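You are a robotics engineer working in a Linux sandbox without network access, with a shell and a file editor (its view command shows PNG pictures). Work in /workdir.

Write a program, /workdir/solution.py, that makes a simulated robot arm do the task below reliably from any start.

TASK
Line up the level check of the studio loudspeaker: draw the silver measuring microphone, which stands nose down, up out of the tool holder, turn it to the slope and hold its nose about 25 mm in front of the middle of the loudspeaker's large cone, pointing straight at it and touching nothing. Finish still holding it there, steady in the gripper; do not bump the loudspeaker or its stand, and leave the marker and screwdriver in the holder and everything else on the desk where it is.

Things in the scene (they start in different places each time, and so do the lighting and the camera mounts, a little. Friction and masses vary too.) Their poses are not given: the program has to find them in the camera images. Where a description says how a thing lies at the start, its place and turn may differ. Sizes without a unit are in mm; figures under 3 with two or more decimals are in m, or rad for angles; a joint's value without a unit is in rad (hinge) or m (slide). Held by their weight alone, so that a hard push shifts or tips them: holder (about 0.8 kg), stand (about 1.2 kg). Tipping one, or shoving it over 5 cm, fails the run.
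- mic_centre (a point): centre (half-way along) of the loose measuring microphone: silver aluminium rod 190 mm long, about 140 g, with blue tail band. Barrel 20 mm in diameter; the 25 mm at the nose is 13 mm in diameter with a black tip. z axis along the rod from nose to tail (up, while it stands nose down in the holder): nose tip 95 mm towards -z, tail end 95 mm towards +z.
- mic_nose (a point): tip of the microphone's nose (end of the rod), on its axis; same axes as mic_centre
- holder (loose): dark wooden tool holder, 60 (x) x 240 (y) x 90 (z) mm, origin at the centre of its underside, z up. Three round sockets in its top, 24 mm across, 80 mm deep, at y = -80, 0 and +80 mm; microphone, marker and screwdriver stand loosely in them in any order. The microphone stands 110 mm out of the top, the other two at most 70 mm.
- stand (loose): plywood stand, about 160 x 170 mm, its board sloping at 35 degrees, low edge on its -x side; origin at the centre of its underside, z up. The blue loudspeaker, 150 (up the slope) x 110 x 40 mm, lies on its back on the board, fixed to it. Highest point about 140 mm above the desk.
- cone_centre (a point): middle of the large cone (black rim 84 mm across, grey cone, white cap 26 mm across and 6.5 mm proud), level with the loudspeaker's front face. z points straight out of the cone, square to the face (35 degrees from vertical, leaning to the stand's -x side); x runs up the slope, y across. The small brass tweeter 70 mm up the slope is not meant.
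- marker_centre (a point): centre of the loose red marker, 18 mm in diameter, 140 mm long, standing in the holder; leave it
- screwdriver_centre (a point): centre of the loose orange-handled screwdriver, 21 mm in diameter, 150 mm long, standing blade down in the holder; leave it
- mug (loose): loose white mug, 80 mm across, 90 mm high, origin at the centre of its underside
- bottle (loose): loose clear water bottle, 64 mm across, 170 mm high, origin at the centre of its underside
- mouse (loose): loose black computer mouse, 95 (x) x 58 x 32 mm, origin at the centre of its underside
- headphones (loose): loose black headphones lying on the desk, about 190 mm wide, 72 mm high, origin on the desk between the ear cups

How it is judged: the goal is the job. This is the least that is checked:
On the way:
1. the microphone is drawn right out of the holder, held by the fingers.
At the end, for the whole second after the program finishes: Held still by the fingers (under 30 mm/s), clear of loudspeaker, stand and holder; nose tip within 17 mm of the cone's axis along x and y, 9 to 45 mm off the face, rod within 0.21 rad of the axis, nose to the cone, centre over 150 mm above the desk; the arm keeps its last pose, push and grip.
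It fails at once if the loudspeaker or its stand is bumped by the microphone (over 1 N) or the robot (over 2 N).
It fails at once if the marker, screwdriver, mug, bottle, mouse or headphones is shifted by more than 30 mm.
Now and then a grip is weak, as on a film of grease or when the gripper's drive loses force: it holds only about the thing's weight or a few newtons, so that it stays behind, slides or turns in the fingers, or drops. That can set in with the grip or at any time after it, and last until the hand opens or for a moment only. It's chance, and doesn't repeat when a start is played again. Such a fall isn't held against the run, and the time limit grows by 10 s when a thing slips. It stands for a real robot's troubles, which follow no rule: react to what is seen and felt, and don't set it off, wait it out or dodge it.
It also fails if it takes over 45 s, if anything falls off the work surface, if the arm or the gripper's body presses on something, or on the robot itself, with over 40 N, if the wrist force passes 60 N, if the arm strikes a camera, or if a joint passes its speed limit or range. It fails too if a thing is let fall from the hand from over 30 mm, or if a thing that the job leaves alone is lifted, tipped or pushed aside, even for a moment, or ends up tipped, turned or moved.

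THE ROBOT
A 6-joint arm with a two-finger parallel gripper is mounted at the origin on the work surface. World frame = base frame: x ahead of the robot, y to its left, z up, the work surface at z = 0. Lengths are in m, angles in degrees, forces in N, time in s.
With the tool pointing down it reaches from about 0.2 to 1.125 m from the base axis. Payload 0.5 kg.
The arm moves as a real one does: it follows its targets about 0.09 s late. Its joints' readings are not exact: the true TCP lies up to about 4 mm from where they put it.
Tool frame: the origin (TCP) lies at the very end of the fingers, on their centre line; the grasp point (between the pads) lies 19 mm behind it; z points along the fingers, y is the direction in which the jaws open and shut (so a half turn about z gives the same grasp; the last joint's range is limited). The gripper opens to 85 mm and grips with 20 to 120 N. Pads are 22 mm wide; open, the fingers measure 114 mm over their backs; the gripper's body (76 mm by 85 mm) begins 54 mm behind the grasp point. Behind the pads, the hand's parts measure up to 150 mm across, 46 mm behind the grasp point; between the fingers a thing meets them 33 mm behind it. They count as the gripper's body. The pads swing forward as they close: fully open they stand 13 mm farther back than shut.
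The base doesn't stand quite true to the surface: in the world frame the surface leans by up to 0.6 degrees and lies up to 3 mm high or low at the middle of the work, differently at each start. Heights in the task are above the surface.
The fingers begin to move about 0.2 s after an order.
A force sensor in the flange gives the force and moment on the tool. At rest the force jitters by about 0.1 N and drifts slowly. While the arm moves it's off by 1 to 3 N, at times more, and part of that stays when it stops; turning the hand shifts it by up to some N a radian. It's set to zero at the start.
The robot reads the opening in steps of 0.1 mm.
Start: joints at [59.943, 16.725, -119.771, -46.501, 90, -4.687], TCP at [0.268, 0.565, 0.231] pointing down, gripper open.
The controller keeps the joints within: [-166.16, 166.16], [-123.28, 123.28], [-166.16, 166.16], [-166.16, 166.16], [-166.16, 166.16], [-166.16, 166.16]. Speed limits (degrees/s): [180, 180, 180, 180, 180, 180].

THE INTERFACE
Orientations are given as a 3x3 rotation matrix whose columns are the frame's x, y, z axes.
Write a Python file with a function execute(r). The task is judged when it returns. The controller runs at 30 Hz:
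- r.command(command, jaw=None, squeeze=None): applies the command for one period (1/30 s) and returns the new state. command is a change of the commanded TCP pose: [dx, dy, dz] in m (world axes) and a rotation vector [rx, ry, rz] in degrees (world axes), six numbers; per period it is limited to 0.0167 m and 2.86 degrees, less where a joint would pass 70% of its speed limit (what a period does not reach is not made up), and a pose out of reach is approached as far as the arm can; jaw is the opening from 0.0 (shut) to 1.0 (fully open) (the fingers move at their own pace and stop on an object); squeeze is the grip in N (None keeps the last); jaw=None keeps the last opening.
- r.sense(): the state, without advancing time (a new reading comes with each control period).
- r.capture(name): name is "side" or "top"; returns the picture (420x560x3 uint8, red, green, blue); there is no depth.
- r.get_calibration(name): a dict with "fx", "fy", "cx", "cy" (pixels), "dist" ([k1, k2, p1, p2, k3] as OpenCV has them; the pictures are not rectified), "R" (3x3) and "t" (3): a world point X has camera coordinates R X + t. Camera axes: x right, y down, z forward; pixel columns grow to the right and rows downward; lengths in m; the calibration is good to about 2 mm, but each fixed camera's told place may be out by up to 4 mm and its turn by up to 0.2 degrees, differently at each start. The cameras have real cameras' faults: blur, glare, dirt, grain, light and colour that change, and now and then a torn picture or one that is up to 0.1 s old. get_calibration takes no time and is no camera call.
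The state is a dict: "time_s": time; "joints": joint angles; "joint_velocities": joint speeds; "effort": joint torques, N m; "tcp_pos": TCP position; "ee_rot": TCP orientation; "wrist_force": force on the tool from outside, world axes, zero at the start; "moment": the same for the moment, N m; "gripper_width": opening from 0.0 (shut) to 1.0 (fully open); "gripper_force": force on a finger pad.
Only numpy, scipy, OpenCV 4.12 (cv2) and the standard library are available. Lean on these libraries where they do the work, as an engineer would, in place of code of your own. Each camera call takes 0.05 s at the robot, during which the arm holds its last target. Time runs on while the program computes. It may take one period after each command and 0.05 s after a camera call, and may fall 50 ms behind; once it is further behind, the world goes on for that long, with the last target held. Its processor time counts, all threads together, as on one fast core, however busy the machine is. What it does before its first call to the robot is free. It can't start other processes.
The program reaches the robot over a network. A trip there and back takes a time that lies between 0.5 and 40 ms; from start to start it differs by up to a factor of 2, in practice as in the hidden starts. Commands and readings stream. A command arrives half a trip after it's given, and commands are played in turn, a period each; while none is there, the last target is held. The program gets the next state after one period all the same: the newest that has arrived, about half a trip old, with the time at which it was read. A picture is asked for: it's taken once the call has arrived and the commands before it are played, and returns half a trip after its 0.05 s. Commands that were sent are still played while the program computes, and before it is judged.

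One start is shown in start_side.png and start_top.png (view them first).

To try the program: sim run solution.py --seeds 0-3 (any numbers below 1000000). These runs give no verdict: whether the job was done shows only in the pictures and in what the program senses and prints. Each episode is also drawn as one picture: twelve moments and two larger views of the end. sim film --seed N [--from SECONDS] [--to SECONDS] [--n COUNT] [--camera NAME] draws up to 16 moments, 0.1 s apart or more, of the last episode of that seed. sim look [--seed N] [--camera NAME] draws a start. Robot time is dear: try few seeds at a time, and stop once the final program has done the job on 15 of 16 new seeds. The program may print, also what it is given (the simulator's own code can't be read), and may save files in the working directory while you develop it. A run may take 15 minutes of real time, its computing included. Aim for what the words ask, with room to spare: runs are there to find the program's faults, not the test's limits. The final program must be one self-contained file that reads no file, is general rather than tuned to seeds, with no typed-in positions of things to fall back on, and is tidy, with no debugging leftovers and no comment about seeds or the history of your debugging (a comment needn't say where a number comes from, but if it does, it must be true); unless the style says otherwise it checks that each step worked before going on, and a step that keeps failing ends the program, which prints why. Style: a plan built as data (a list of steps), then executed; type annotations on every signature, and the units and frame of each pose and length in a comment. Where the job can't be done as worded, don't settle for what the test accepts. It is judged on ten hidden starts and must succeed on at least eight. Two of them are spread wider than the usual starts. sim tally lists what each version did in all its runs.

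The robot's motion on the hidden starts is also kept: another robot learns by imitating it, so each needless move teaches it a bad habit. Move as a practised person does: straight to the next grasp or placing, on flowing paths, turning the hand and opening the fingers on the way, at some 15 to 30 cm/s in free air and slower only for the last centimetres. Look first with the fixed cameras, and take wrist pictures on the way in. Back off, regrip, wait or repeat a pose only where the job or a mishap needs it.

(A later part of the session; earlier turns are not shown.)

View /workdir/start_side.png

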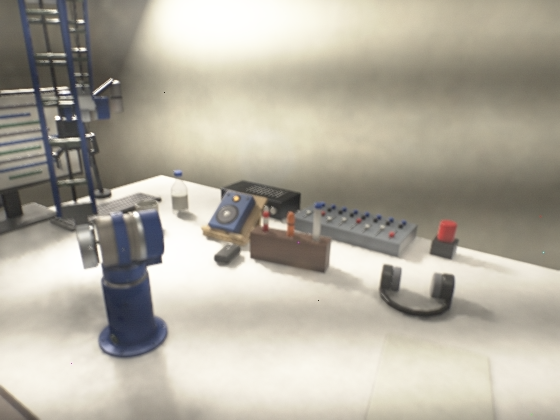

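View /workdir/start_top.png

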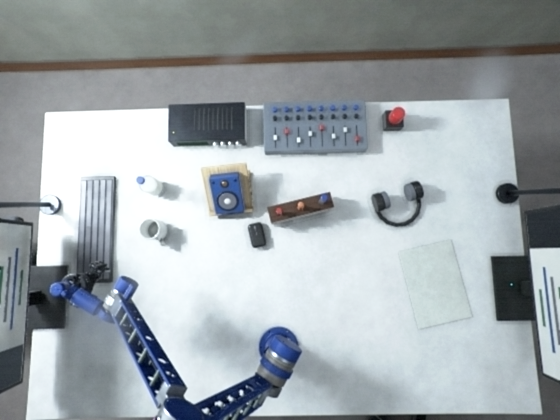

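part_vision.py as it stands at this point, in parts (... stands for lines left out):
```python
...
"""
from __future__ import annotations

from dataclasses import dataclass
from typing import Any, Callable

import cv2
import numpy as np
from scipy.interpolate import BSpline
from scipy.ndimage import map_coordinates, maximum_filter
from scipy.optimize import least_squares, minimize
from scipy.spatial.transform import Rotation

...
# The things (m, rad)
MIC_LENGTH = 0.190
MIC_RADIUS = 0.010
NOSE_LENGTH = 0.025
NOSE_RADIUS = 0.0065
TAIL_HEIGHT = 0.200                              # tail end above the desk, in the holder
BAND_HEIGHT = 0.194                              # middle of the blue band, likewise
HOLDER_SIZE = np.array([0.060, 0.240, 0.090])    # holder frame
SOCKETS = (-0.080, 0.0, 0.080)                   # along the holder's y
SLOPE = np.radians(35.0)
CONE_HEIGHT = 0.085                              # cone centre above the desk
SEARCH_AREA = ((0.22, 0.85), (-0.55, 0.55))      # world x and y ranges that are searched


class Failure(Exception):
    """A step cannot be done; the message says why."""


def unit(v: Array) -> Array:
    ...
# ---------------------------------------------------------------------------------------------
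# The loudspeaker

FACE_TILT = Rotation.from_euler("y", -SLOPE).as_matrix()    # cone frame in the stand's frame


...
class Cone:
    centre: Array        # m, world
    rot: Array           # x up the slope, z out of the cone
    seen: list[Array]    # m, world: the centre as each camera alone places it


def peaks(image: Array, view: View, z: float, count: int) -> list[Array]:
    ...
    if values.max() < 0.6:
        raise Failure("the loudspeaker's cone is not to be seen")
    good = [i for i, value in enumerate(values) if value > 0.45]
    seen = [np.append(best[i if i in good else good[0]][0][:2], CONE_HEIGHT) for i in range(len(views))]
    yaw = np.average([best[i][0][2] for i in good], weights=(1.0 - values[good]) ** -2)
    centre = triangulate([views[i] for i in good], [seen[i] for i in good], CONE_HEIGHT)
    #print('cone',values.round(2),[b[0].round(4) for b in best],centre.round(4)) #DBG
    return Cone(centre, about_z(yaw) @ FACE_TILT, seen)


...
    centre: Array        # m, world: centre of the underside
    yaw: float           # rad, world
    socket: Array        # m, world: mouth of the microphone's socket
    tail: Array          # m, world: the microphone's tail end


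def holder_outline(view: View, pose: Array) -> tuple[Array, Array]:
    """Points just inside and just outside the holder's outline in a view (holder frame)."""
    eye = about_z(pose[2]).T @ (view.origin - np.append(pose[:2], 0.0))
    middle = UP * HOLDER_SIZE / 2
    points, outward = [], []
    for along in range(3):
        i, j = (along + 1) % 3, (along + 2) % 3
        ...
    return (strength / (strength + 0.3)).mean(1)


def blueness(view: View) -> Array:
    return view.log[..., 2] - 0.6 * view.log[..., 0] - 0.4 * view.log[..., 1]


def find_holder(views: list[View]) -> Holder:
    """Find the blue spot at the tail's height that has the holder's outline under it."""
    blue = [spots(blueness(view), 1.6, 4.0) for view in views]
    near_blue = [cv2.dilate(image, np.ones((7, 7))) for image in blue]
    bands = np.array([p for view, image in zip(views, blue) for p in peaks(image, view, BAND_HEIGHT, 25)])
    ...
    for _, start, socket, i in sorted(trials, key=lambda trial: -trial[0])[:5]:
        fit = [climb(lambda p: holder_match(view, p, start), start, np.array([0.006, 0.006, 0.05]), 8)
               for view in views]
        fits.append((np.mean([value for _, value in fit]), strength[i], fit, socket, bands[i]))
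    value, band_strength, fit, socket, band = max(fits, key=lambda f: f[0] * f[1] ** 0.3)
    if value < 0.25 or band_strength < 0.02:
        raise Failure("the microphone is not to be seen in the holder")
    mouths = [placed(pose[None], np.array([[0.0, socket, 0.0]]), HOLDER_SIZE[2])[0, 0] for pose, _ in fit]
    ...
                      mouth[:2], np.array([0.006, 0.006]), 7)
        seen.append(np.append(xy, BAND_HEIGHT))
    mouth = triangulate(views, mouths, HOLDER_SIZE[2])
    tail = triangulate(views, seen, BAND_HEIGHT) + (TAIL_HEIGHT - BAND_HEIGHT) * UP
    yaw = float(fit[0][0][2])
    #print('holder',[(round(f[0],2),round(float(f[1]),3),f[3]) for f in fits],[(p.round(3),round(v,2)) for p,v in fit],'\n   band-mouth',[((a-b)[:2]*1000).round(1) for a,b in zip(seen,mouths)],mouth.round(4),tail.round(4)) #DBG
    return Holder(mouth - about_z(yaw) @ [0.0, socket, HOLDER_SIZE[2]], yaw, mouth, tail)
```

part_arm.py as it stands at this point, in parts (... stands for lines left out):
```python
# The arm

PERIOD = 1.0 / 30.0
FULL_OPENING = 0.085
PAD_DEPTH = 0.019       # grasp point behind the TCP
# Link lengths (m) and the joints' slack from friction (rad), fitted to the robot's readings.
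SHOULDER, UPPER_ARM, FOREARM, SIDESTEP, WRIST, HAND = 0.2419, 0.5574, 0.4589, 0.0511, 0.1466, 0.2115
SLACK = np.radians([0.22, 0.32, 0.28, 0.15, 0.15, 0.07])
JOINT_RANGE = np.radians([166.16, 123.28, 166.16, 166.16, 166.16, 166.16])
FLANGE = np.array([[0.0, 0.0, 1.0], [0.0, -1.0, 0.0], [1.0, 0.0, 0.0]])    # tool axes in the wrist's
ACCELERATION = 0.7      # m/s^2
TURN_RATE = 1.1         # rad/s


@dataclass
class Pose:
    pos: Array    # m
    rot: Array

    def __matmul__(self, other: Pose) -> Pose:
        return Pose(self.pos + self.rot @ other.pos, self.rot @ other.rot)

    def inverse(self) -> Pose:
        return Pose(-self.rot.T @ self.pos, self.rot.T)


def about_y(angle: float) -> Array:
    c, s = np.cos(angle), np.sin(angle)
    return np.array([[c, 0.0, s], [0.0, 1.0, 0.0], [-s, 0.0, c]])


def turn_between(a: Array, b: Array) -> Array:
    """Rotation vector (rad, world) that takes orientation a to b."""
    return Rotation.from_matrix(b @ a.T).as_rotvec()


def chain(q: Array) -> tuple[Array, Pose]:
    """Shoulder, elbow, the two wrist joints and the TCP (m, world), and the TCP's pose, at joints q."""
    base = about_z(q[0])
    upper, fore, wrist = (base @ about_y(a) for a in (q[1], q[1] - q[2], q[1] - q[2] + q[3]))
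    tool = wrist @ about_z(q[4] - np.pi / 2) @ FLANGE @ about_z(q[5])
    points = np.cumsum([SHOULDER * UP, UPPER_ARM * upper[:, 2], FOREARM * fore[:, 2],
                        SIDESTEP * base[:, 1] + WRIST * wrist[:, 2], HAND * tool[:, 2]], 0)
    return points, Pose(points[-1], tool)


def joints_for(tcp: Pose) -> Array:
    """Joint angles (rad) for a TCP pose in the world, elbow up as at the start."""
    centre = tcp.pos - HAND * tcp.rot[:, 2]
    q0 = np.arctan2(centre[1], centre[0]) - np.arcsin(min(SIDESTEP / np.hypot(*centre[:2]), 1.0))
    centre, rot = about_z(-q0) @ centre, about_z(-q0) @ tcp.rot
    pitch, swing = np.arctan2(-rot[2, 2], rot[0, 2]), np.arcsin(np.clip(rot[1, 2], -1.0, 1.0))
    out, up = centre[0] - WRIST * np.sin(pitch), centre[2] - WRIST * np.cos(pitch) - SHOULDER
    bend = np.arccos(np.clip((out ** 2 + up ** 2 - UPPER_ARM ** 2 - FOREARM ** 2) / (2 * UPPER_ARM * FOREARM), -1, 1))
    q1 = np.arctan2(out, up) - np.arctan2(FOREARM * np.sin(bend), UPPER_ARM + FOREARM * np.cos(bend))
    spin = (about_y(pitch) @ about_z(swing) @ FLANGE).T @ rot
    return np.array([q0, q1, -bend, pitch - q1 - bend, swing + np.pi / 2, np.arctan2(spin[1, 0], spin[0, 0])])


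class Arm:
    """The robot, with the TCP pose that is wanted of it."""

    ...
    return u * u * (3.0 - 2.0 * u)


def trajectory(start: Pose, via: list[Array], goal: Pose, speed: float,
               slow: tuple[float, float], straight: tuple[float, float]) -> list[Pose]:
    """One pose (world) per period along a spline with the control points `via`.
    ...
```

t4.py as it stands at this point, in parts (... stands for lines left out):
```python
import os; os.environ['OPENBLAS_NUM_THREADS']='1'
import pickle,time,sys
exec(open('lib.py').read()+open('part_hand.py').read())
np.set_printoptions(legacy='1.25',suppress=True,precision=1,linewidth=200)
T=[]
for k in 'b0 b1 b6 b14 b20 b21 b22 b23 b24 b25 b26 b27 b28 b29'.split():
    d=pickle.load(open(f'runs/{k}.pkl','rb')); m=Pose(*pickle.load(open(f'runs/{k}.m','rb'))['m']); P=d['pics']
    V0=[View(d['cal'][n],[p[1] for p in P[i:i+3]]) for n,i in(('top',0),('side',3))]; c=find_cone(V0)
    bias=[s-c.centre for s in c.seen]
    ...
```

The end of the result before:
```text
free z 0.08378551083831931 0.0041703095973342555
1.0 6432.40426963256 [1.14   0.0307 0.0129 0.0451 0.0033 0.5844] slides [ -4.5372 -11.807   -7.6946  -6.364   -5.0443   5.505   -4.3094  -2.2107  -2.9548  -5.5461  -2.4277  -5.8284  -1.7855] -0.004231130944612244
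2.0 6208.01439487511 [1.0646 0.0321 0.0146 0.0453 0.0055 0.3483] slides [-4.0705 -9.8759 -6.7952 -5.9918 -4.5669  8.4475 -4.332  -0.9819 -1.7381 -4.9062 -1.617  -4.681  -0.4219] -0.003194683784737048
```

```bash
cd /workdir; python3 - <<'E'
import re
v=open('part_vision.py').read()
v='\n'.join(l for l in v.split('\n') if '#DBG' not in l)
v=v.replace('from scipy.ndimage import map_coordinates, maximum_filter\n','').replace('least_squares, minimize','least_squares')
v=v.replace('CONE_HEIGHT = 0.085 ','CONE_HEIGHT = 0.084 ').replace('from dataclasses import dataclass','from dataclasses import dataclass, field')
v=v.replace('''    """A step cannot be done; the message says why."""
''','''    """The job cannot go on; the message says why."""


class Mishap(Exception):
    """A step did not work, and the job is to be planned anew."""


class Slipping(Mishap):
    """The microphone is still in the fingers but does not stay put."""


@dataclass
class Pose:
    pos: Array    # m
    rot: Array

    def __matmul__(self, other: Pose) -> Pose:
        return Pose(self.pos + self.rot @ other.pos, self.rot @ other.rot)

    def inverse(self) -> Pose:
        return Pose(-self.rot.T @ self.pos, self.rot.T)

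    def moved(self, shift: Array) -> Pose:
        return Pose(self.pos + shift, self.rot)
''')
v=v.replace('''def mesh(''','''def about_y(angle: float) -> Array:
    c, s = np.cos(angle), np.sin(angle)
    return np.array([[c, 0.0, s], [0.0, 1.0, 0.0], [-s, 0.0, c]])


def turn_between(a: Array, b: Array) -> Array:
    """Rotation vector (rad, world) that takes orientation a to b."""
    return Rotation.from_matrix(b @ a.T).as_rotvec()


def mesh(''',1)
v=v.replace('Rotation.from_euler("y", -SLOPE).as_matrix()','about_y(-SLOPE)')
v=v.replace('''    seen: list[Array]    # m, world: the centre as each camera alone places it
''','''    biases: list[Array]  # m, world: how far each camera alone misplaces the centre

    def distance(self, points: Array) -> Array:
        """A lower bound (m) of the distance of world points from the loudspeaker and its stand."""
        x, y, _ = ((points - self.centre) @ self.rot @ FACE_TILT.T).T
        return np.max([np.abs(y) - 0.085, -0.060 - x, x - 0.120, points[:, 2] - 0.142,
                       (points - self.centre) @ self.rot[:, 2] - 0.007], 0)
''')
v=v.replace('''    seen = [np.append(best[i if i in good else good[0]][0][:2], CONE_HEIGHT) for i in range(len(views))]
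''','''    seen = [np.append(pose[:2], CONE_HEIGHT) for pose, _ in best]
''')
v=v.replace('''    return Cone(centre, about_z(yaw) @ FACE_TILT, seen)''','''    return Cone(centre, about_z(yaw) @ FACE_TILT, [(point - centre) * (i in good) for i, point in enumerate(seen)])''')
v=v.replace('''    tail: Array          # m, world: the microphone's tail end
''','''    tail: Array          # m, world: the microphone's tail end
    biases: list[Array]  # m, world: how far each camera alone misplaces the socket

    def distance(self, points: Array) -> Array:
        """A lower bound (m) of the distance of world points from the holder and the other two tools."""
        local = np.abs((points - self.centre) @ about_z(self.yaw))
        return np.minimum((local - [0.030, 0.120, 0.090]).max(1), (local - [0.018, 0.098, 0.160]).max(1))
''')
v=v.replace('''def blueness(view: View) -> Array:
    return view.log[..., 2] - 0.6 * view.log[..., 0] - 0.4 * view.log[..., 1]
''','''def blue_spots(view: View) -> Array:
    """An image that is high on blue spots of the size of the tail band."""
    return spots(view.log[..., 2] - 0.6 * view.log[..., 0] - 0.4 * view.log[..., 1], 1.6, 4.0)


def band_strength(view: View, tail: Array) -> float:
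    """How clearly a blue band shows near a tail end (world)."""
    around = mesh(*[np.linspace(-0.008, 0.008, 5)] * 3) + (BAND_HEIGHT - TAIL_HEIGHT) * UP
    return float(view.sample(blue_spots(view), (tail + around)[None]).max())
''').replace('[spots(blueness(view), 1.6, 4.0) for','[blue_spots(view) for')
v=v.replace('value, band_strength, fit, socket, band = max','value, blueness, fit, socket = max').replace('or band_strength < 0.02','or blueness < 0.02').replace('fit, socket, bands[i]))','fit, socket))')
v=v.replace('''    tail = triangulate(views, seen, BAND_HEIGHT) + (TAIL_HEIGHT - BAND_HEIGHT) * UP
''','''    # The rod stands nearly upright, so the socket says almost as much about the tail as the band does.
    tail = (0.6 * (triangulate(views, seen, BAND_HEIGHT) + (TAIL_HEIGHT - BAND_HEIGHT) * UP)
            + 0.4 * (mouth + (TAIL_HEIGHT - HOLDER_SIZE[2]) * UP))
''').replace("yaw, mouth, tail)","yaw, mouth, tail,\n                  [point - mouth for point in mouths])")
v=v.replace('NOSE_LENGTH = 0.025\n','')
open('s1.py','w').write(v.rstrip()+'\n')

a=open('part_arm.py').read()
a=a[:a.index('@dataclass\nclass Pose')]+a[a.index('def chain'):a.index('def trajectory')]
a=a.replace('TURN_RATE = 1.1         # rad/s\n','''FREE_SPEED = 0.30       # m/s
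NEAR_SPEED = 0.11       # m/s, close to things
TURN_RATE = 1.1         # rad/s, of the hand
JOINT_RATE = 1.3        # rad/s
''').replace('''    def look(''','''    def settle(self) -> None:
        """Let the arm, which follows late, arrive."""
        for _ in range(4):
            self.step(self.target)

    def look(''').replace('''    bend = np.arccos(np.clip((out ** 2 + up ** 2 - UPPER_ARM ** 2 - FOREARM ** 2) / (2 * UPPER_ARM * FOREARM), -1, 1))
''','''    cosine = (out ** 2 + up ** 2 - UPPER_ARM ** 2 - FOREARM ** 2) / (2 * UPPER_ARM * FOREARM)
    bend = np.arccos(np.clip(cosine, -1.0, 1.0))
''').replace('''    pitch, swing = np.arctan2(-rot[2, 2], rot[0, 2]), np.arcsin''','''    pitch, swing = np.pi / 2 - np.arctan2(rot[0, 2], -rot[2, 2]), np.arcsin''')
a=a.replace("FULL_OPENING = 0.085\nPAD_DEPTH = 0.019       # grasp point behind the TCP\n","FULL_OPENING = 0.085    # m\nPAD_DEPTH = 0.019       # m: grasp point behind the TCP\nFLANGE_DEPTH = 0.16     # m: force sensor behind the TCP, roughly\n")
a+='''@dataclass
class Path:
    """A smooth way for a frame that the hand carries: its own, or the microphone's."""
    via: list[Array]                              # m, world: control points of a spline
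    goal: Pose                                    # world
    slow: tuple[float, float] = (0.0, 0.0)        # m at the start and at the end that are taken slowly
    straight: tuple[float, float] = (0.0, 0.0)    # m at the start and at the end without turning

    def shape(self, start: Pose) -> tuple[Array, Array, Array]:
        """Dense points (m, world), the distance along the way (m) and the share of the turn done."""
        controls = np.array([start.pos, *self.via, self.goal.pos])
        degree = min(2, len(controls) - 1)
        knots = np.r_[np.zeros(degree), np.linspace(0, 1, len(controls) - degree + 1), np.ones(degree)]
        points = BSpline(knots, controls, degree)(np.linspace(0, 1, 241))
        s = np.r_[0.0, np.cumsum(np.linalg.norm(np.diff(points, axis=0), axis=1) + 1e-7)]
        before, after = np.array(self.straight) * min(1.0, 0.7 * s[-1] / (sum(self.straight) + 1e-9))
        return points, s, ease((s - before) / (s[-1] - before - after))

    def poses(self, start: Pose, points: Array, turned: Array) -> list[Pose]:
        turns = Rotation.from_rotvec(np.outer(turned, turn_between(start.rot, self.goal.rot)))
        return [Pose(point, rot) for point, rot in zip(points, turns.as_matrix() @ start.rot)]

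    def joints(self, start: Pose, tcp: Pose, stride: int) -> Array:
        """Joint angles (rad) at every stride-th point; `tcp` is the TCP's pose in the carried frame."""
        points, _, turned = self.shape(start)
        poses = self.poses(start, points[::stride], turned[::stride])
        return np.unwrap([joints_for(pose @ tcp) for pose in poses], axis=0)

    def timed(self, start: Pose, tcp: Pose) -> list[Pose]:
        """One pose (world) of the carried frame per period, within the limits of speed and acceleration."""
        points, s, turned = self.shape(start)
        angle = np.linalg.norm(turn_between(start.rot, self.goal.rot))
        bend = np.linalg.norm(np.gradient(np.gradient(points, s, axis=0), s, axis=0), axis=1)
        gearing = np.abs(np.gradient(self.joints(start, tcp, 8), s[::8], axis=0)).max(1)    # rad/m
        limit = np.min([np.where((s < self.slow[0]) | (s > s[-1] - self.slow[1]), NEAR_SPEED, FREE_SPEED),
                        TURN_RATE / (angle * np.gradient(turned, s) + 1e-9),
                        JOINT_RATE / (np.interp(s, s[::8], gearing) + 1e-9),
                        np.sqrt(1.5 * ACCELERATION / (bend + 1e-9))], 0)
        limit[[0, -1]] = 0.0
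        speed = np.sqrt((limit ** 2 + 2 * ACCELERATION * np.abs(s[:, None] - s)).min(1))
        t = np.r_[0.0, np.cumsum(2 * np.diff(s) / (speed[1:] + speed[:-1]))]
        along = np.interp(np.arange(-2 * PERIOD, t[-1] + 4 * PERIOD, PERIOD), t, s)
        along = np.convolve(along, np.ones(4) / 4, "valid")
        return self.poses(start, np.stack([np.interp(along, s, c) for c in points.T], 1),
                          np.interp(along, s, turned))
'''
open('s2.py','w').write(a)

h=open('part_hand.py').read()
h=h[:h.index('class RodPatch')]
h+='''class RodPatch:
    """The pixels round a rod, explained as the rod painted over the (perhaps shaded) first picture."""

    def __init__(self, change: Change, bias: Array, nose: Array, axis: Array, span: Array) -> None:
        """The patch covers `span` (m) along `axis` from `nose`, which the camera misplaces by `bias` (world)."""
        self.view, self.bias = change.view, bias
        self.pixel_size = (self.view.rot @ nose + self.view.shift)[2] / self.view.focal[0]    # m
        ends = self.view.project(nose + bias + np.outer(span, axis))
        sideways = unit(ends[1] - ends[0])[::-1] * [1, -1] * 0.021 / self.pixel_size
        mask = np.zeros(self.view.image.shape[:2], np.uint8)
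        cv2.fillConvexPoly(mask, np.int32(np.round([*(ends + sideways), *(ends[::-1] - sideways)])), 1)
        rows, cols = np.nonzero(mask)
        if not rows.size:
            raise Failure("the microphone is outside a camera's view")
        self.pixels = np.c_[cols, rows].astype(float)
        self.share = (self.pixels - ends[0]) @ (ends[1] - ends[0]) / ((ends[1] - ends[0]) ** 2).sum()
        shading = np.maximum(1.0 - np.abs(4.0 * self.share[:, None] - np.arange(5)), 0.0)
        # Blur mixes light, which goes as about the square of a pixel's value.
        values = np.exp(self.view.log[rows, cols].T.astype(float))
        self.now = values ** 2
        self.behind = np.exp(2.0 * change.behind[rows, cols].T)[..., None] * shading
        self.scale = 0.5 / values.mean(0) / (0.025 * (values.mean(0) + values.mean()) + 1.0)
        self.trust = np.ones(len(rows))

    def misfit(self, nose: Array, axis: Array) -> Array:
        """Residuals (3, pixels), about 1 where they match, for the best colours of this rod (world)."""
        tip, further = self.view.project(self.bias + np.array([nose, nose + 0.08 * axis]))
        direction = (further - tip) * self.pixel_size / 0.08
        shortening = np.linalg.norm(direction)
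        a, b = direction / shortening
        along, across = ((self.pixels - tip) * self.pixel_size @ np.array([[a, -b], [b, a]])).T
        facing = abs(axis @ unit(nose - self.view.origin))
        blur = 1.07 * self.pixel_size

        def section(starts: list[float], radius: float) -> Array:
            """How far each pixel is covered by a cylinder that begins at each start (m from the tip)."""
            bulge = facing * np.sqrt(np.maximum(radius ** 2 - across ** 2, 0.0))
            return ((1 + np.tanh((along + bulge - shortening * np.array(starts)[:, None]) / blur))
                    * (np.tanh((radius - across) / blur) + np.tanh((radius + across) / blur)) / 4)

        barrel, ring, past_ring, band, past_tail = section([0.031, 0.045, 0.050, 0.180, 0.194], MIC_RADIUS)
        whole, bright = np.maximum(section([0.0, 0.012], NOSE_RADIUS), barrel) - past_tail
        paint = 0.25 * whole + 0.75 * bright - np.outer([0.6, 0.5, 0.0], ring - past_ring + band - past_tail)
        u = np.clip(across / MIC_RADIUS, -1.0, 1.0)
        gloss = np.stack([np.ones_like(u), u, u * u, self.share], 1)
        columns = np.concatenate([self.behind * (1 - whole)[:, None], paint[..., None] * gloss], 2)
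        weighted = (columns * ((self.scale * self.trust) ** 2)[:, None]).transpose(0, 2, 1)
        colours = np.linalg.solve(weighted @ columns + 1e-12 * np.eye(9), weighted @ self.now[..., None])
        return ((columns @ colours)[..., 0] - self.now) * self.scale

    def cost(self, nose: Array, axis: Array) -> Array:
        """Per pixel, a cost that forgives fingers, glints and sharp shadows."""
        return np.log1p((self.misfit(nose, axis) ** 2).mean(0) / 2.0)


Rod = Callable[[Array], tuple[Array, Array]]    # parameters to nose (m) and axis, world


def fit_rod(changes: list[Change], biases: list[Array], rod: Rod, start: Array, spread: Array,
            slides: Array, length: float) -> tuple[float, Array]:
    """Fit the first `length` (m) of a rod, whose last parameter is a slide (m) towards its nose.

    Returns by how much the rod explains the pictures better than no rod, and its parameters.
    """
    def patches_at(p: Array, ahead: float) -> list[RodPatch]:
        return [RodPatch(change, bias, *rod(p), np.array([-ahead, length])) for change, bias in zip(changes, biases)]

    def cost(p: Array) -> float:
        return sum(patch.cost(*rod(p)).sum() for patch in patches)

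    def residuals(p: Array) -> Array:
        return np.concatenate([(patch.misfit(*rod(p)) * patch.trust).ravel() for patch in patches]
                              + [5.0 * p / spread])

    patches = patches_at(start, slides[-1] + 0.014)
    best = min((np.append(start[:-1], slide) for slide in slides), key=lambda p: cost(p) + 500.0 * abs(p[-1]))
    for _ in range(2):
        patches = patches_at(best, 0.018)
        for patch in patches:
            patch.trust = np.exp(-patch.cost(*rod(best)) / 2.0)
        best = least_squares(residuals, best, x_scale=spread, max_nfev=3).x
    return cost(np.append(best[:-1], -0.25)) - cost(best), best


def find_held_mic(changes: list[Change], biases: list[Array], tcp: Pose, guess: Pose) -> Pose | None:
    """The microphone's pose (world), which may have slid or swung about the jaws' axis from `guess`."""
    jaws, axis = tcp.rot[:, 1], guess.rot[:, 2]
    sideways = unit(np.cross(jaws, axis))
    reach = (tcp.pos - PAD_DEPTH * tcp.rot[:, 2] - guess.pos) @ axis    # m, nose to pads

    def rod(p: Array) -> tuple[Array, Array]:
        """For a swing (rad), shifts along and square to the jaws' axis, and a slide (m)."""
        axes = np.cos(p[..., :1]) * axis + np.sin(p[..., :1]) * sideways
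        held = guess.pos + reach * axis + p[..., 1:2] * jaws + p[..., 2:3] * sideways
        return held - (reach + p[..., 3:]) * axes, axes

    rows = mesh(np.arange(-0.7, 0.71, 0.025), np.arange(-0.008, 0.0081, 0.004),
                np.array([-0.003, 0.003]), np.zeros(1))
    noses, axes = rod(rows)
    stripes = sum(change.stripe(noses + bias, axes, np.linspace(0.03, max(reach - 0.04, 0.05), 14))
                  for change, bias in zip(changes, biases))
    starts = [rows[np.argmax(stripes - 0.3 * np.abs(rows[:, 0]) - 8.0 * np.abs(rows[:, 1]))]]
    if np.linalg.norm(rod(starts[0])[0] - guess.pos) > 0.008:
        starts.append(np.zeros(4))
    slides = np.arange(-0.012, max(MIC_LENGTH - reach, 0.0) + 0.017, 0.004)
    gain, best = max((fit_rod(changes, biases, rod, start, np.array([0.1, 0.004, 0.004, 0.015]), slides,
                              min(0.1, reach - 0.03)) for start in starts), key=lambda fit: fit[0])
    print('   held',round(gain),best*[1,1e3,1e3,1e3],len(starts)) #DBG
    if gain < 60.0:
        return None
    return Pose(rod(best)[0], Rotation.from_rotvec(best[0] * jaws).as_matrix() @ guess.rot)


def find_fallen_mic(changes: list[Change], biases: list[Array]) -> tuple[Array, Array] | None:
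    """Nose (m) and axis, world, of a microphone that lies on the desk or leans on something."""
    top, side = changes
    pitch = 0.004
    xs, ys = np.arange(0.12, 0.95, pitch), np.arange(-0.7, 0.7, pitch)
    desk = mesh(xs, ys, np.array([MIC_RADIUS])).reshape(len(xs), len(ys), 3)
    changed = top.view.sample(top.changed, desk)
    offsets = mesh(*[np.arange(-24, 25) * pitch] * 2)
    found = []
    for yaw in np.radians(np.arange(0.0, 180.0, 6.0)):
        along, across = np.abs(offsets @ about_z(yaw)[:2, :2]).T
        middle, flanks = (along < 0.09) & (across < 0.009), (along < 0.09) & (np.abs(across - 0.032) < 0.006)
        kernel = np.float32(middle / middle.sum() - flanks / flanks.sum()).reshape(49, 49)
        _, value, _, (col, row) = cv2.minMaxLoc(cv2.filter2D(changed, -1, kernel))
        found.append((value, desk[row, col], about_z(yaw)[:, 0]))
    value, centre, direction = max(found, key=lambda f: f[0])
    if value < 0.2:
        return None

    # The side view tells how high each end is along the top camera's line of sight.
    heights = mesh(*[np.arange(MIC_RADIUS, 0.13, 0.006)] * 2)
    ends = [end + np.outer((z - end[2]) / (top.view.origin - end)[2], top.view.origin - end) - biases[0]
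            for end, z in zip((centre - 0.09 * direction, centre + 0.09 * direction), heights.T)]
    stripes = side.stripe(ends[0] + biases[1], unit(ends[1] - ends[0]), np.linspace(0.0, 0.17, 24))
    i = np.argmax(stripes - heights.sum(1) + 0.15 * (heights.max(1) == MIC_RADIUS))
    centre, direction = (ends[0][i] + ends[1][i]) / 2, unit(ends[1][i] - ends[0][i])

    fits = []
    for axis in (direction, -direction):
        def rod(p: Array, axis: Array = axis) -> tuple[Array, Array]:
            """For a turn about the vertical (rad), a shift sideways and a slide (m)."""
            turned = about_z(p[0]) @ axis
            return centre + p[1] * unit(np.cross(UP, axis)) - (MIC_LENGTH / 2 + p[2]) * turned, turned

        gain, best = fit_rod(changes, biases, rod, np.zeros(3), np.array([0.1, 0.01, 0.03]),
                             np.arange(-0.032, 0.033, 0.004), MIC_LENGTH + 0.02)
        fits.append((gain, rod(best)))
    gain, best = max(fits, key=lambda fit: fit[0])
    print('   fallen',round(value,2),heights[i],[round(f[0]) for f in fits],best) #DBG
    return best if gain > 100.0 else None
'''
open('s3.py','w').write(h)
E
cat > s4.py <<'E'


# ---------------------------------------------------------------------------------------------
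# The steps

STANDOFF = 0.025              # m: nose tip from the loudspeaker's face at the end
SLANT = np.radians(30.0)      # fingers against the rod; straight along it the elbow folds too far at the cone
OVERHANG = 0.021              # m of the tail beyond the grasp point
CARRY_HEIGHT = 0.23           # m above the desk: control points of the nose's way
OPENING = 0.050               # m between the pads on the way in
SQUEEZE, HARD_SQUEEZE = 60.0, 110.0    # N
HELD = (0.014, 0.024)         # m: the openings that mean that the barrel is between the pads
ATTEMPTS = 4
FINGERS_DOWN = np.diag([1.0, -1.0, -1.0])


@dataclass
class Job:
    """What is known of the robot and the scene."""
    arm: Arm
    home: Pose                # world: the TCP at the start, clear of the cameras' view
    first: list[View]
    cone: Cone
    holder: Holder
    grasp: Pose               # the microphone in the tool frame
    unloaded: tuple[Array, Array] = field(default_factory=lambda: (np.zeros(3), np.zeros(3)))    # N, N m, world

    @property
    def mic(self) -> Pose:
        """The held microphone, world."""
        return self.arm.tcp @ self.grasp

    def tare(self) -> None:
        self.unloaded = np.array(self.arm.state["wrist_force"]), np.array(self.arm.state["moment"])

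    def load(self) -> Array:
        """The force (N, world) on the hand since the tare."""
        return self.arm.state["wrist_force"] - self.unloaded[0]

    def give_way(self) -> Array:
        """This period's shift (m, world) away from the socket's wall, told by the moment, which is the quieter."""
        tcp = self.arm.tcp
        lever = self.holder.socket - (tcp.pos - FLANGE_DEPTH * tcp.rot[:, 2])
        moment, lift = self.arm.state["moment"] - self.unloaded[1], self.load()[2]
        push = np.array([moment[1] + lever[0] * lift, lever[1] * lift - moment[0], 0.0]) / lever[2]    # N
        size = np.linalg.norm(push) + 1e-9
        return push / size * np.clip(0.015 * (size - 0.5), 0.0, 0.025) * PERIOD

    def hold(self, target: Pose) -> None:
        """One period towards a TCP pose (world), minding the grip."""
        weak = self.arm.state["gripper_force"] < 0.7 * SQUEEZE
        self.arm.step(target, squeeze=HARD_SQUEEZE if weak else None)
        if self.arm.opening < HELD[0]:
            raise Mishap("the microphone slipped out of the fingers")

    def changes(self, count: int, near: Array) -> list[Change]:
        return [Change(view, first, near) for view, first in zip(self.arm.look(count), self.first)]

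    def measure(self, biases: list[Array], surprise: float) -> None:
        """Update the grasp from the cameras, with more pictures if the nose is `surprise` (m) out."""
        for count in (1, 3):
            changes = self.changes(count, self.mic.pos)
            mic = find_held_mic(changes, biases, self.arm.tcp, self.mic)
            if mic is not None and np.linalg.norm(mic.pos - self.mic.pos) < surprise:
                break
        self.hold(self.arm.target)
        if mic is None:
            print("The cameras do not show the microphone clearly; the fingers still feel it.")
        else:
            self.grasp = self.arm.tcp.inverse() @ mic

    def bring(self, goal: Pose) -> None:
        """Take the microphone slowly and straight to a pose (world), allowing for the arm's standing error."""
        tcp, start = self.grasp.inverse(), self.arm.target @ self.grasp
        path = Path([], goal.moved(start.pos - self.mic.pos), slow=(1.0, 0.0))
        for pose in path.timed(start, tcp):
            self.hold(pose @ tcp)
        self.arm.settle()


@dataclass
class Reach:
    """Move the empty hand, opening it on the way."""
    path: Path    # of the TCP

    def run(self, job: Job) -> None:
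        job.tare()
        for pose in self.path.timed(job.arm.target, Pose(np.zeros(3), np.eye(3))):
            job.arm.step(pose, OPENING)
            if np.linalg.norm(job.load()) > 35.0:
                raise Failure("the hand ran into something")
        job.arm.settle()
        if np.linalg.norm(job.arm.tcp.pos - self.path.goal.pos) > 0.012:
            raise Mishap("the hand did not get to its place")


@dataclass
class Grip:
    """Close the fingers on the barrel."""
    grasp: Pose    # the microphone in the tool frame

    def run(self, job: Job) -> None:
        arm, job.grasp = job.arm, self.grasp
        job.tare()
        for _ in range(36):
            pressing = job.load()[2] > 12.0    # the pads swing forward as they close
            arm.step(arm.target.moved(0.0005 * pressing * UP), 0.0, SQUEEZE)
            if arm.opening < HELD[0] or (arm.opening < HELD[1] and arm.state["gripper_force"] > SQUEEZE / 2):
                break
        if not HELD[0] < arm.opening < HELD[1]:
            raise Mishap("the fingers did not close on the microphone")


@dataclass
class Carry:
    """Move the held microphone, giving way to the socket while its nose is inside."""
    path: Path    # of the microphone

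    def run(self, job: Job) -> None:
        tcp, shift = job.grasp.inverse(), np.zeros(3)
        for pose in self.path.timed(job.arm.target @ job.grasp, tcp):
            from_socket = pose.pos - job.holder.socket
            if np.hypot(*from_socket[:2]) > 0.02:
                shift *= 0.9
            elif from_socket[2] < 0.01:
                shift += job.give_way()
            job.hold(pose.moved(shift) @ tcp)
        job.arm.settle()


@dataclass
class Aim:
    """See how the microphone sits in the fingers, bring it to its place, and see that it is there."""
    goal: Pose    # world, of the microphone

    def run(self, job: Job) -> None:
        job.measure(job.cone.biases, 0.020)
        for _ in range(3):
            job.bring(self.goal)
            job.measure(job.cone.biases, 0.007)
            x, y, z = job.cone.rot.T @ (job.mic.pos - job.cone.centre)    # m, cone frame
            angle = np.arccos(min(job.mic.rot[:, 2] @ job.cone.rot[:, 2], 1.0))
            print(f"Nose {1e3 * z:.0f} mm off the face, {1e3 * x:.0f} and {1e3 * y:.0f} mm off the axis, "
                  f"rod {angle:.2f} rad off it.")
            if max(abs(x), abs(y), abs(z - STANDOFF)) < 0.007 and angle < 0.08:
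                return
        raise Slipping("the microphone keeps moving in the fingers")


@dataclass
class PutBack:
    """From above the socket, lower the microphone into it and let go, for a fresh grip."""
    above: Pose    # world, of the microphone

    def run(self, job: Job) -> None:
        arm = job.arm
        for _ in range(2):
            job.measure(job.holder.biases, 0.007)
            job.bring(self.above)
        job.tare()
        floor = job.holder.socket[2] - 0.080
        while job.mic.pos[2] > floor + 0.008 and job.load()[2] < 6.0:
            speed = 0.03 if job.mic.pos[2] > floor + 0.035 else 0.06    # m/s
            job.hold(arm.target.moved(job.give_way() - speed * PERIOD * UP))
        if job.mic.pos[2] > floor + 0.030:
            raise Failure("the microphone does not go back into its socket")
        for _ in range(15):
            arm.step(arm.target, OPENING)


Step = Reach | Grip | Carry | Aim | PutBack


# ---------------------------------------------------------------------------------------------
# The plans

def awkwardness(joints: Array) -> float:
    """A cost of a way in joint angles (rad): its length, nearness to the joints' ends, and a low wrist."""
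    margin = (JOINT_RANGE - np.abs(joints)).min()
    lowest = min(chain(q)[0][2:4, 2].min() for q in joints)    # m above the desk
    return (0.4 * np.abs(np.diff(joints, axis=0)).sum() + 25.0 * max(0.0, np.radians(11.0) - margin)
            + 1e3 * (margin < np.radians(2.0)) + 60.0 * max(0.0, 0.26 - lowest))


def hiding(joints: Array, views: list[View], mic: Pose) -> float:
    """A cost of the arm's standing between the cameras and the front of the microphone (world)."""
    _, elbow, wrist, hand, tcp = chain(joints)[0]
    body = np.linspace([elbow, wrist, hand], [wrist, hand, tcp + 0.45 * (hand - tcp)], 6).reshape(-1, 3)
    front = mic.pos + 0.04 * mic.rot[:, 2]
    gaps = [np.linalg.norm(np.cross(body - front, unit(view.origin - front)), axis=1).min() for view in views]
    return sum(20.0 * max(0.0, 0.085 - gap) for gap in gaps)


def fetch_plan(job: Job, mic: Pose, tcp: Pose) -> list[Step]:
    """Grip a microphone at `mic` with the hand at `tcp` (both world), and take it to the cone.

    The half turn of the hand and the roll about the rod are free. The roll is chosen for an easy
    posture and, if that allows, so that the rod's weight rests on a pad instead of twisting it.
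    """
    start, cone, out = job.arm.target, job.cone, job.cone.rot[:, 2]
    over = np.append(tcp.pos[:2], max(tcp.pos[2] + 0.13, 0.26))
    if np.linalg.norm((tcp.pos - start.pos)[:2]) > 0.08:
        via = [np.append((0.8 * start.pos + 0.2 * tcp.pos)[:2], max(start.pos[2], over[2])), over, tcp.pos + 0.03 * UP]
        straight = (0.0, over[2] - tcp.pos[2] - 0.05)
    else:
        via, straight = [np.append(tcp.pos[:2], start.pos[2])], (0.0, 0.0)
    # Stop to look where the nose is still clear even if the rod has slid to the pads' end.
    behind_pads = MIC_LENGTH - (tcp.pos - PAD_DEPTH * tcp.rot[:, 2] - mic.pos) @ mic.rot[:, 2]
    lookout = cone.centre + (STANDOFF + behind_pads + 0.018) * out
    lead_in = lookout + 0.06 * out
    way = [mic.pos + 0.03 * UP, np.append(mic.pos[:2], CARRY_HEIGHT),
           np.append(lead_in[:2], max(lead_in[2], CARRY_HEIGHT - 0.02))]
    options = []
    for half_turn in (0.0, np.pi):
        hand = Pose(tcp.pos, tcp.rot @ about_z(half_turn))
        reach = Path(via, hand, slow=(0.0, 0.03), straight=straight)
        reach_cost = awkwardness(reach.joints(start, Pose(np.zeros(3), np.eye(3)), 40))
        grasp = hand.inverse() @ mic
        for roll in np.radians(np.arange(-90.0, 91.0, 22.5)):
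            goal = Pose(cone.centre + STANDOFF * out, cone.rot @ about_z(roll))
            carry = Path(way, Pose(lookout, goal.rot), slow=(0.07, 0.01), straight=(0.14, 0.01))
            last = joints_for(goal @ grasp.inverse())
            joints = np.unwrap(np.vstack([carry.joints(mic, grasp.inverse(), 40), last]), axis=0)
            twist = abs(behind_pads - MIC_LENGTH / 2) * np.cos(roll)
            cost = reach_cost + awkwardness(joints) + hiding(last, job.first, goal) + 35.0 * twist
            options.append((cost, [Reach(reach), Grip(grasp), Carry(carry), Aim(goal)]))
    cost, plan = min(options, key=lambda option: option[0])
    print('   plan',np.round([o[0] for o in options],1),np.degrees(joints_for(plan[3].goal@plan[1].grasp.inverse())).round()) #DBG
    if cost > 1e3:
        raise Failure("the arm cannot take the microphone from there to the cone")
    return plan


def draw_plan(job: Job) -> list[Step]:
    """Fetch the microphone from the holder, with the jaws closing along the holder's steady length."""
    mic = Pose(job.holder.tail - MIC_LENGTH * UP, about_z(job.holder.yaw))
    rot = mic.rot @ about_y(SLANT) @ FINGERS_DOWN
    return fetch_plan(job, mic, Pose(job.holder.tail - OVERHANG * UP + PAD_DEPTH * rot[:, 2], rot))


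def pick_up_plan(job: Job, nose: Array, axis: Array) -> list[Step]:
    """Fetch a fallen microphone (world) from above, at the place along it with the most room."""
    jaws = unit(np.cross(axis, UP))
    mic = Pose(nose, np.column_stack([np.cross(jaws, axis), jaws, axis]))
    rot = np.column_stack([np.cross(UP, jaws), jaws, -UP])
    sides = np.linspace(-1.0, 1.0, 5)
    outline = np.vstack([mesh(0.012 * sides, 0.040 * sides, np.array([0.0, -0.03])),    # tool frame
                         mesh(0.020 * sides, 0.075 * sides, np.array([-0.055, -0.075])),
                         mesh(0.042 * sides, 0.045 * sides, np.array([-0.075, -0.15]))])
    top = job.first[0]
    options = []
    for along in np.arange(0.090, 0.166, 0.015):
        pos = nose + along * axis
        pos[2] = max(pos[2] - 0.012, 0.003)
        points = pos + outline @ rot.T
        room = min(job.cone.distance(points).min(), job.holder.distance(points).min())
        # Bare desk under the fingers is evenly bright.
        clutter = np.ptp(top.sample(top.log, points[None, :25])[0].mean(1))
        if room > 0.004:
            options.append((min(room, 0.03) - 0.02 * clutter - 0.1 * abs(along - 0.12), pos))
    if not options or job.cone.distance(nose + np.outer(np.linspace(0, MIC_LENGTH, 10), axis)).min() < 0.0:
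        raise Failure("the microphone fell where it cannot be taken without bumping the stand or the holder")
    return fetch_plan(job, mic, Pose(max(options, key=lambda option: option[0])[1], rot))


def put_back_plan(job: Job) -> list[Step]:
    """Return the microphone to its socket."""
    mic = job.arm.target @ job.grasp
    above = Pose(job.holder.socket + 0.03 * UP, about_z(job.holder.yaw))
    via = [np.append((mic.pos + 0.10 * mic.rot[:, 2])[:2], CARRY_HEIGHT), np.append(above.pos[:2], CARRY_HEIGHT + 0.02)]
    return [Carry(Path(via, above.moved(0.02 * UP), slow=(0.01, 0.02), straight=(0.03, 0.06))), PutBack(above)]


def perform(job: Job, plan: list[Step]) -> None:
    for step in plan:
        step.run(job)


def recovery_plan(job: Job, mishap: Mishap) -> list[Step]:
    """Find out where the microphone has got to, and plan from there."""
    arm = job.arm
    if isinstance(mishap, Slipping):
        perform(job, put_back_plan(job))
        return draw_plan(job)
    for _ in range(12):
        arm.step(arm.target, OPENING)
    over_socket = arm.tcp.pos - job.holder.tail
    if np.hypot(*over_socket[:2]) < 0.03 and over_socket[2] > -0.015:
        if band_strength(arm.look(1)[1], job.holder.tail) > 0.5 * band_strength(job.first[1], job.holder.tail):
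            return draw_plan(job)

    # With the arm back where it began, the pictures differ from the first only by the microphone.
    here = arm.target.pos
    height = max(here[2] + 0.02, 0.33)
    via = [np.append(here[:2], height), np.append((0.2 * here + 0.8 * job.home.pos)[:2], height)]
    perform(job, [Reach(Path(via, job.home, straight=(height - here[2], 0.0)))])
    before = None
    for _ in range(6):
        changes = job.changes(3, job.cone.centre)
        fallen = find_fallen_mic(changes, job.cone.biases)
        if fallen is None:
            holder = find_holder([change.view for change in changes])
            if np.linalg.norm(holder.socket - job.holder.socket) > 0.03:
                raise Failure("the microphone is lost from sight")
            job.holder = holder
            return draw_plan(job)
        if before is not None and np.linalg.norm(fallen[0] - before[0]) < 0.005:
            return pick_up_plan(job, *fallen)
        before = fallen
    raise Failure("the fallen microphone does not come to rest")


def execute(r: Any) -> None:
    arm = Arm(r)
    views = arm.look(3)
    try:
        job = Job(arm, arm.target, views, find_cone(views), find_holder(views), Pose(np.zeros(3), np.eye(3)))
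        mishap = None
        for _ in range(ATTEMPTS):
            try:
                perform(job, draw_plan(job) if mishap is None else recovery_plan(job, mishap))
                print("Done: the microphone is held in front of the cone.")
                return
            except Mishap as trouble:
                mishap = trouble
                print(f"At {arm.state['time_s']:.1f} s: {mishap}.")
        raise Failure(f"after {ATTEMPTS} attempts, {mishap}")
    except Failure as failure:
        print(f"Stopped: {failure}.")
E
cat > build.sh <<'E'
cat s1.py s2.py s3.py s4.py > full.py; grep -v '#DBG' full.py > solution.py; cat full.py rec.py > dev.py
E
sh build.sh
cat > t4.py <<'E'
import os; os.environ['OPENBLAS_NUM_THREADS']='1'
import pickle,time,sys
from full import *
np.set_printoptions(legacy='1.25',suppress=True,precision=2,linewidth=200)
class R:
    def __init__(s,st): s.st=st
    def sense(s): return s.st
for k in 'b0 b1 b6 b14 b20 b21 b22 b23 b24 b25 b26 b27 b28 b29'.split():
    d=pickle.load(open(f'runs/{k}.pkl','rb')); m=Pose(*pickle.load(open(f'runs/{k}.m','rb'))['m']); P=d['pics']
    V0=[View(d['cal'][n],[p[1] for p in P[i:i+3]]) for n,i in(('top',0),('side',3))]; c=find_cone(V0); h=find_holder(V0)
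    a=Arm(R(P[0][2])); t=time.time(); print(k,c.centre); draw_plan(Job(a,a.target,V0,c,h,m)); print('   t',round(time.time()-t,3))
    for j in (6,8):
        V=[View(d['cal'][p[0]],[p[1]]) for p in P[j:j+2]]; st=P[j+1][2]; tcp=Pose(st['tcp_pos'],st['ee_rot']); g=tcp@m
        t=time.time(); C=[Change(v,f,g.pos) for v,f in zip(V,V0)]; o=find_held_mic(C,c.biases,tcp,g); t=time.time()-t
        pad=tcp.pos-.019*tcp.rot[:,2]; Q=Rotation.from_rotvec(.2*tcp.rot[:,1]).as_matrix()
        g2=Pose(pad+Q@(g.pos+.025*g.rot[:,2]-pad),Q@g.rot); o2=find_held_mic(C,c.biases,tcp,g2)
        print('  ->',c.rot.T@(o.pos-c.centre)*1e3,'d2',o2 and round(np.linalg.norm(o2.pos-o.pos)*1e3),'t%.3f'%t)
E
python3 t4.py
```

```text
b0 [ 0.52 -0.12  0.08]
   plan [   3.3    4.2    5.1    5.9    6.5    6.5    6.1    6.7    8.     6.7 1013.5 1020.7 1027.4 1034.  1040.8 1048.3 1056.9 1066.6] [ -44.    4. -149.  -58.  135.   29.]
   t 0.02
   held 983 [ 0.   -1.53  4.13 -3.89] 1
   held 986 [-0.2  -1.47  4.28 19.32] 2
  -> [ 1.87  6.7  69.43] d2 1 t0.045
   held 598 [-0.01 -0.42  5.01 -4.56] 1
   held 602 [-0.2  -0.25  5.42 18.79] 2
  -> [-2.06 11.12 28.17] d2 1 t0.042
b1 [0.56 0.2  0.08]
   plan [   5.5    6.     6.7    7.     6.8    6.2    5.4    4.6    3.8 2087.2 2077.3 2068.7 2061.1 2054.  2047.1 2039.8 1031.8 1029.2] [  35.   14. -141.  -71.   45.  -44.]
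   t 0.02
   held 772 [ 0.03 -3.84 -6.4  -9.79] 2
   held 740 [-0.17 -5.41 -4.16 13.49] 2
  -> [-5.16 10.08 75.24] d2 4 t0.066
   held 785 [ 0.02 -4.56 -8.51 -9.46] 2
   held 724 [-0.16 -4.08 -7.25 18.63] 2
  -> [-2.84 11.62 32.82] d2 3 t0.062
b6 [ 0.48 -0.11  0.09]
   plan [   5.4    4.4    5.1    5.8    6.3    6.2    6.1    7.6 1009.6    6.7    7.1 1014.1 1020.6 1026.7 1032.8 1039.5 1047.7 1057.8] [ -41.   -4. -154.  -61.  125.   25.]
   t 0.022
   held 1067 [ 0.   -1.22  2.92 -7.3 ] 1
   held 1069 [-0.2  -1.17  3.22 16.85] 2
  -> [-0.84  5.97 73.09] d2 0 t0.044
   held 937 [-0.01 -1.73  2.65 -5.21] 2
   held 917 [-0.21 -1.85  2.88 19.23] 2
  -> [-4.29  7.56 29.54] d2 0 t0.065
b14 [0.47 0.09 0.08]
   plan [1009.6    7.4    6.1    6.5    6.6    6.2    5.5    6.2    7.8 2067.9 2058.6 2051.7 2045.8 2040.  2033.8 1028.9 1029.6 1031.1] [  16.   -2. -154.  -71.   67.  -31.]
   t 0.02
   held 1133 [ 0.03 -4.29 -2.1  -5.26] 2
   held 1082 [-0.17 -4.7  -2.26 20.66] 2
  -> [ 3.46 10.01 71.39] d2 1 t0.066
   held 737 [ 0.02 -4.34 -2.64 -9.77] 2
   held 572 [-0.13 -4.43  0.66 19.09] 2
  -> [-1.45  6.28 34.  ] d2 6 t0.065
b20 [0.49 0.14 0.08]
   plan [   7.6    5.7    6.     6.5    6.5    6.2    5.5    5.3    7.  2065.6 2056.3 2049.4 2043.4 2037.4 1030.9 1028.6 1028.1 1029.1] [  24.    7. -156.  -90.   59.  -54.]
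   t 0.02
   held 845 [ 0.02 -0.11 -6.42 -4.97] 2
   held 871 [-0.18  0.04 -5.89 20.73] 2
  -> [ 7.35 -4.26 70.9 ] d2 1 t0.063
   held 572 [ 0.02 -0.02 -5.28 -6.77] 2
   held 593 [-0.17 -0.08 -4.96 18.  ] 2
  -> [ 3.12 -2.31 30.96] d2 1 t0.062
b21 [ 0.45 -0.09  0.08]
   plan [1009.1    7.     5.7    5.8    6.1    6.1    6.3    7.6 1009.5 2015.  2015.5 2016.  2020.3 2026.  2031.6 2037.7 2045.3 2055.1] [ -32.   -9. -156.  -62.  114.   20.]
   t 0.02
   held 926 [-0.01 -8.28 -2.94  8.4 ] 2
   held 922 [-0.2  -8.22 -1.   33.45] 2
  -> [-0.28  7.63 57.63] d2 1 t0.070
   held 937 [-0.   -8.65 -1.62  8.57] 2
   held 945 [-0.2  -8.6  -1.31 33.56] 2
  -> [-3.1  10.63 16.1 ] d2 0 t0.069
b22 [0.57 0.14 0.08]
   plan [   4.8    5.4    6.2    6.8    6.7    6.2    5.6    4.8    4.2 2068.4 2058.6 2050.7 2044.2 2037.5 2030.5 1028.6 1027.9 1027.3] [  23.   20. -150. -107.   53.  -75.]
   t 0.024
   held 597 [-0.03 -0.73 -3.62 -6.72] 1
   held 588 [-0.23 -0.57 -3.09 18.07] 2
  -> [ 2.57 -3.96 75.32] d2 1 t0.049
   held 514 [-0.01  0.34 -1.27 -7.54] 2
   held 520 [-0.22  0.31 -1.66 17.61] 2
  -> [ 4.4  -5.73 33.4 ] d2 1 t0.075
b23 [ 0.53 -0.2   0.08]
   plan [   3.5    4.1    5.     5.9    6.4    6.5    6.1    5.4    5.6    5.4    7.3 1015.1 1022.1 1028.9 1035.7 1043.  1051.5 1061.3] [ -48.    9. -149.  -74.  135.   43.]
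   t 0.021
   held 577 [ 0.01  0.94 -2.13 -4.61] 1
   held 546 [-0.18  0.97 -1.34 20.04] 2
  -> [-1.8  -2.21 70.54] d2 1 t0.047
   held 510 [ 0.01  1.87  1.36 -3.82] 1
   held 522 [-0.18  2.21  1.46 20.27] 2
  -> [-0.41 -0.38 27.75] d2 1 t0.044
b24 [0.59 0.26 0.08]
   plan [   5.8    6.3    6.9    7.1    6.9    6.3    5.6    4.8    3.8 2093.5 2084.3 2075.6 2067.5 2059.9 2052.6 2045.4 2037.8 1029. ] [  39.   17. -128.  -49.   46.  -26.]
   t 0.022
   held 705 [ 0.04 -4.93 -9.08 -0.37] 2
   held 700 [-0.15 -4.87 -8.48 26.32] 2
  -> [-4.96 13.62 64.58] d2 0 t0.074
   held 703 [ 0.04 -5.72 -8.64  0.62] 2
   held 695 [-0.15 -5.65 -7.96 27.19] 2
  -> [-7.98 11.07 21.44] d2 0 t0.066
b25 [ 0.44 -0.18  0.09]
   plan [   3.3    4.3    5.2    5.9    6.5    6.6    7.9    9.9 1011.6 1015.4 1022.4 1028.8 1035.2 1042.  1049.1 1057.  1066.  1075.6] [ -58.   -2. -145.  -33.  131.    6.]
   t 0.02
   held 250 [ 0.01 -2.28 -2.04 -3.72] 1
   held 165 [-0.09  3.61  0.58  6.33] 2
  -> [ 3.01 -1.86 68.96] d2 20 t0.045
   held 435 [ 0.   -1.85 -1.11 -2.96] 1
   held 455 [-0.18 -1.46 -0.19 20.2 ] 2
  -> [ 1.16  3.22 26.17] d2 2 t0.042
b26 [ 0.52 -0.15  0.08]
   plan [   4.     4.6    5.3    6.     6.4    6.4    6.     5.3    6.8 2017.4 2018.  2018.9 2025.7 2032.2 2038.6 2045.7 2053.9 2063.9] [ -44.    9. -154.  -82.  134.   50.]
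   t 0.022
   held 807 [ 0.02 -2.6  -6.88 -5.15] 2
   held 779 [-0.16 -2.73 -5.41 21.23] 2
  -> [-3.86 12.82 71.06] d2 2 t0.073
   held 549 [ 0.05 -2.66 -5.91 -3.7 ] 2
   held 588 [-0.12 -3.43 -4.55 -3.38] 2
  -> [-1.45 14.93 27.96] d2 26 t0.066
b27 [0.61 0.27 0.08]
   plan [   5.7    6.3    6.9    7.1    6.9    6.3    5.5    4.7    3.9 2089.6 2080.3 2071.6 2063.5 2055.9 2048.6 2041.4 2033.5 1027.7] [  38.   18. -129.  -54.   45.  -31.]
   t 0.02
   held 771 [ 0.02 -4.17 -3.59 -0.85] 2
   held 768 [-0.18 -4.12 -3.31 24.58] 2
  -> [-4.39  4.78 65.06] d2 0 t0.066
   held 673 [ 0.02 -5.48 -1.48 -1.45] 1
   held 674 [-0.18 -5.45 -1.03 23.64] 2
  -> [-5.48  3.89 23.75] d2 0 t0.041
b28 [ 0.41 -0.14  0.08]
   plan [   3.4    4.4    5.3    5.9    6.5    7.5    9.8 1012.3 1016.7 1020.6 1027.2 1033.4 1039.6 1046.2 1053.4 1061.4 1070.6 1080.7] [ -58.   -6. -147.  -27.  129.    1.]
   t 0.022
   held 722 [ 0.01 -0.2   0.12 -5.28] 1
   held 633 [-0.15  2.34  0.56 16.68] 2
  -> [ 1.34  0.95 70.22] d2 7 t0.042
   held 597 [ 0.01  0.87  1.22 -7.59] 1
   held 491 [-0.13  8.1   0.41 -2.22] 2
  -> [-1.1   4.53 30.97] d2 23 t0.041
b29 [ 0.54 -0.16  0.08]
   plan [   3.4    4.     4.9    5.7    6.2    6.2    5.8    5.2    6.    10.9   11.8 1018.4 1025.4 1032.  1038.8 1046.1 1054.6 1064.5] [ -44.    8. -150.  -72.  135.   42.]
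   t 0.02
   held 624 [ 0.01  0.28 -0.38 -1.55] 1
   held 644 [-0.18  0.55  0.33 22.28] 2
  -> [-0.79  0.55 67.24] d2 1 t0.041
   held 415 [-0.01  1.55 -0.29 -2.71] 1
   held 422 [-0.2   1.68  0.5  21.43] 2
  -> [-4.88  3.94 26.59] d2 1 t0.040
```

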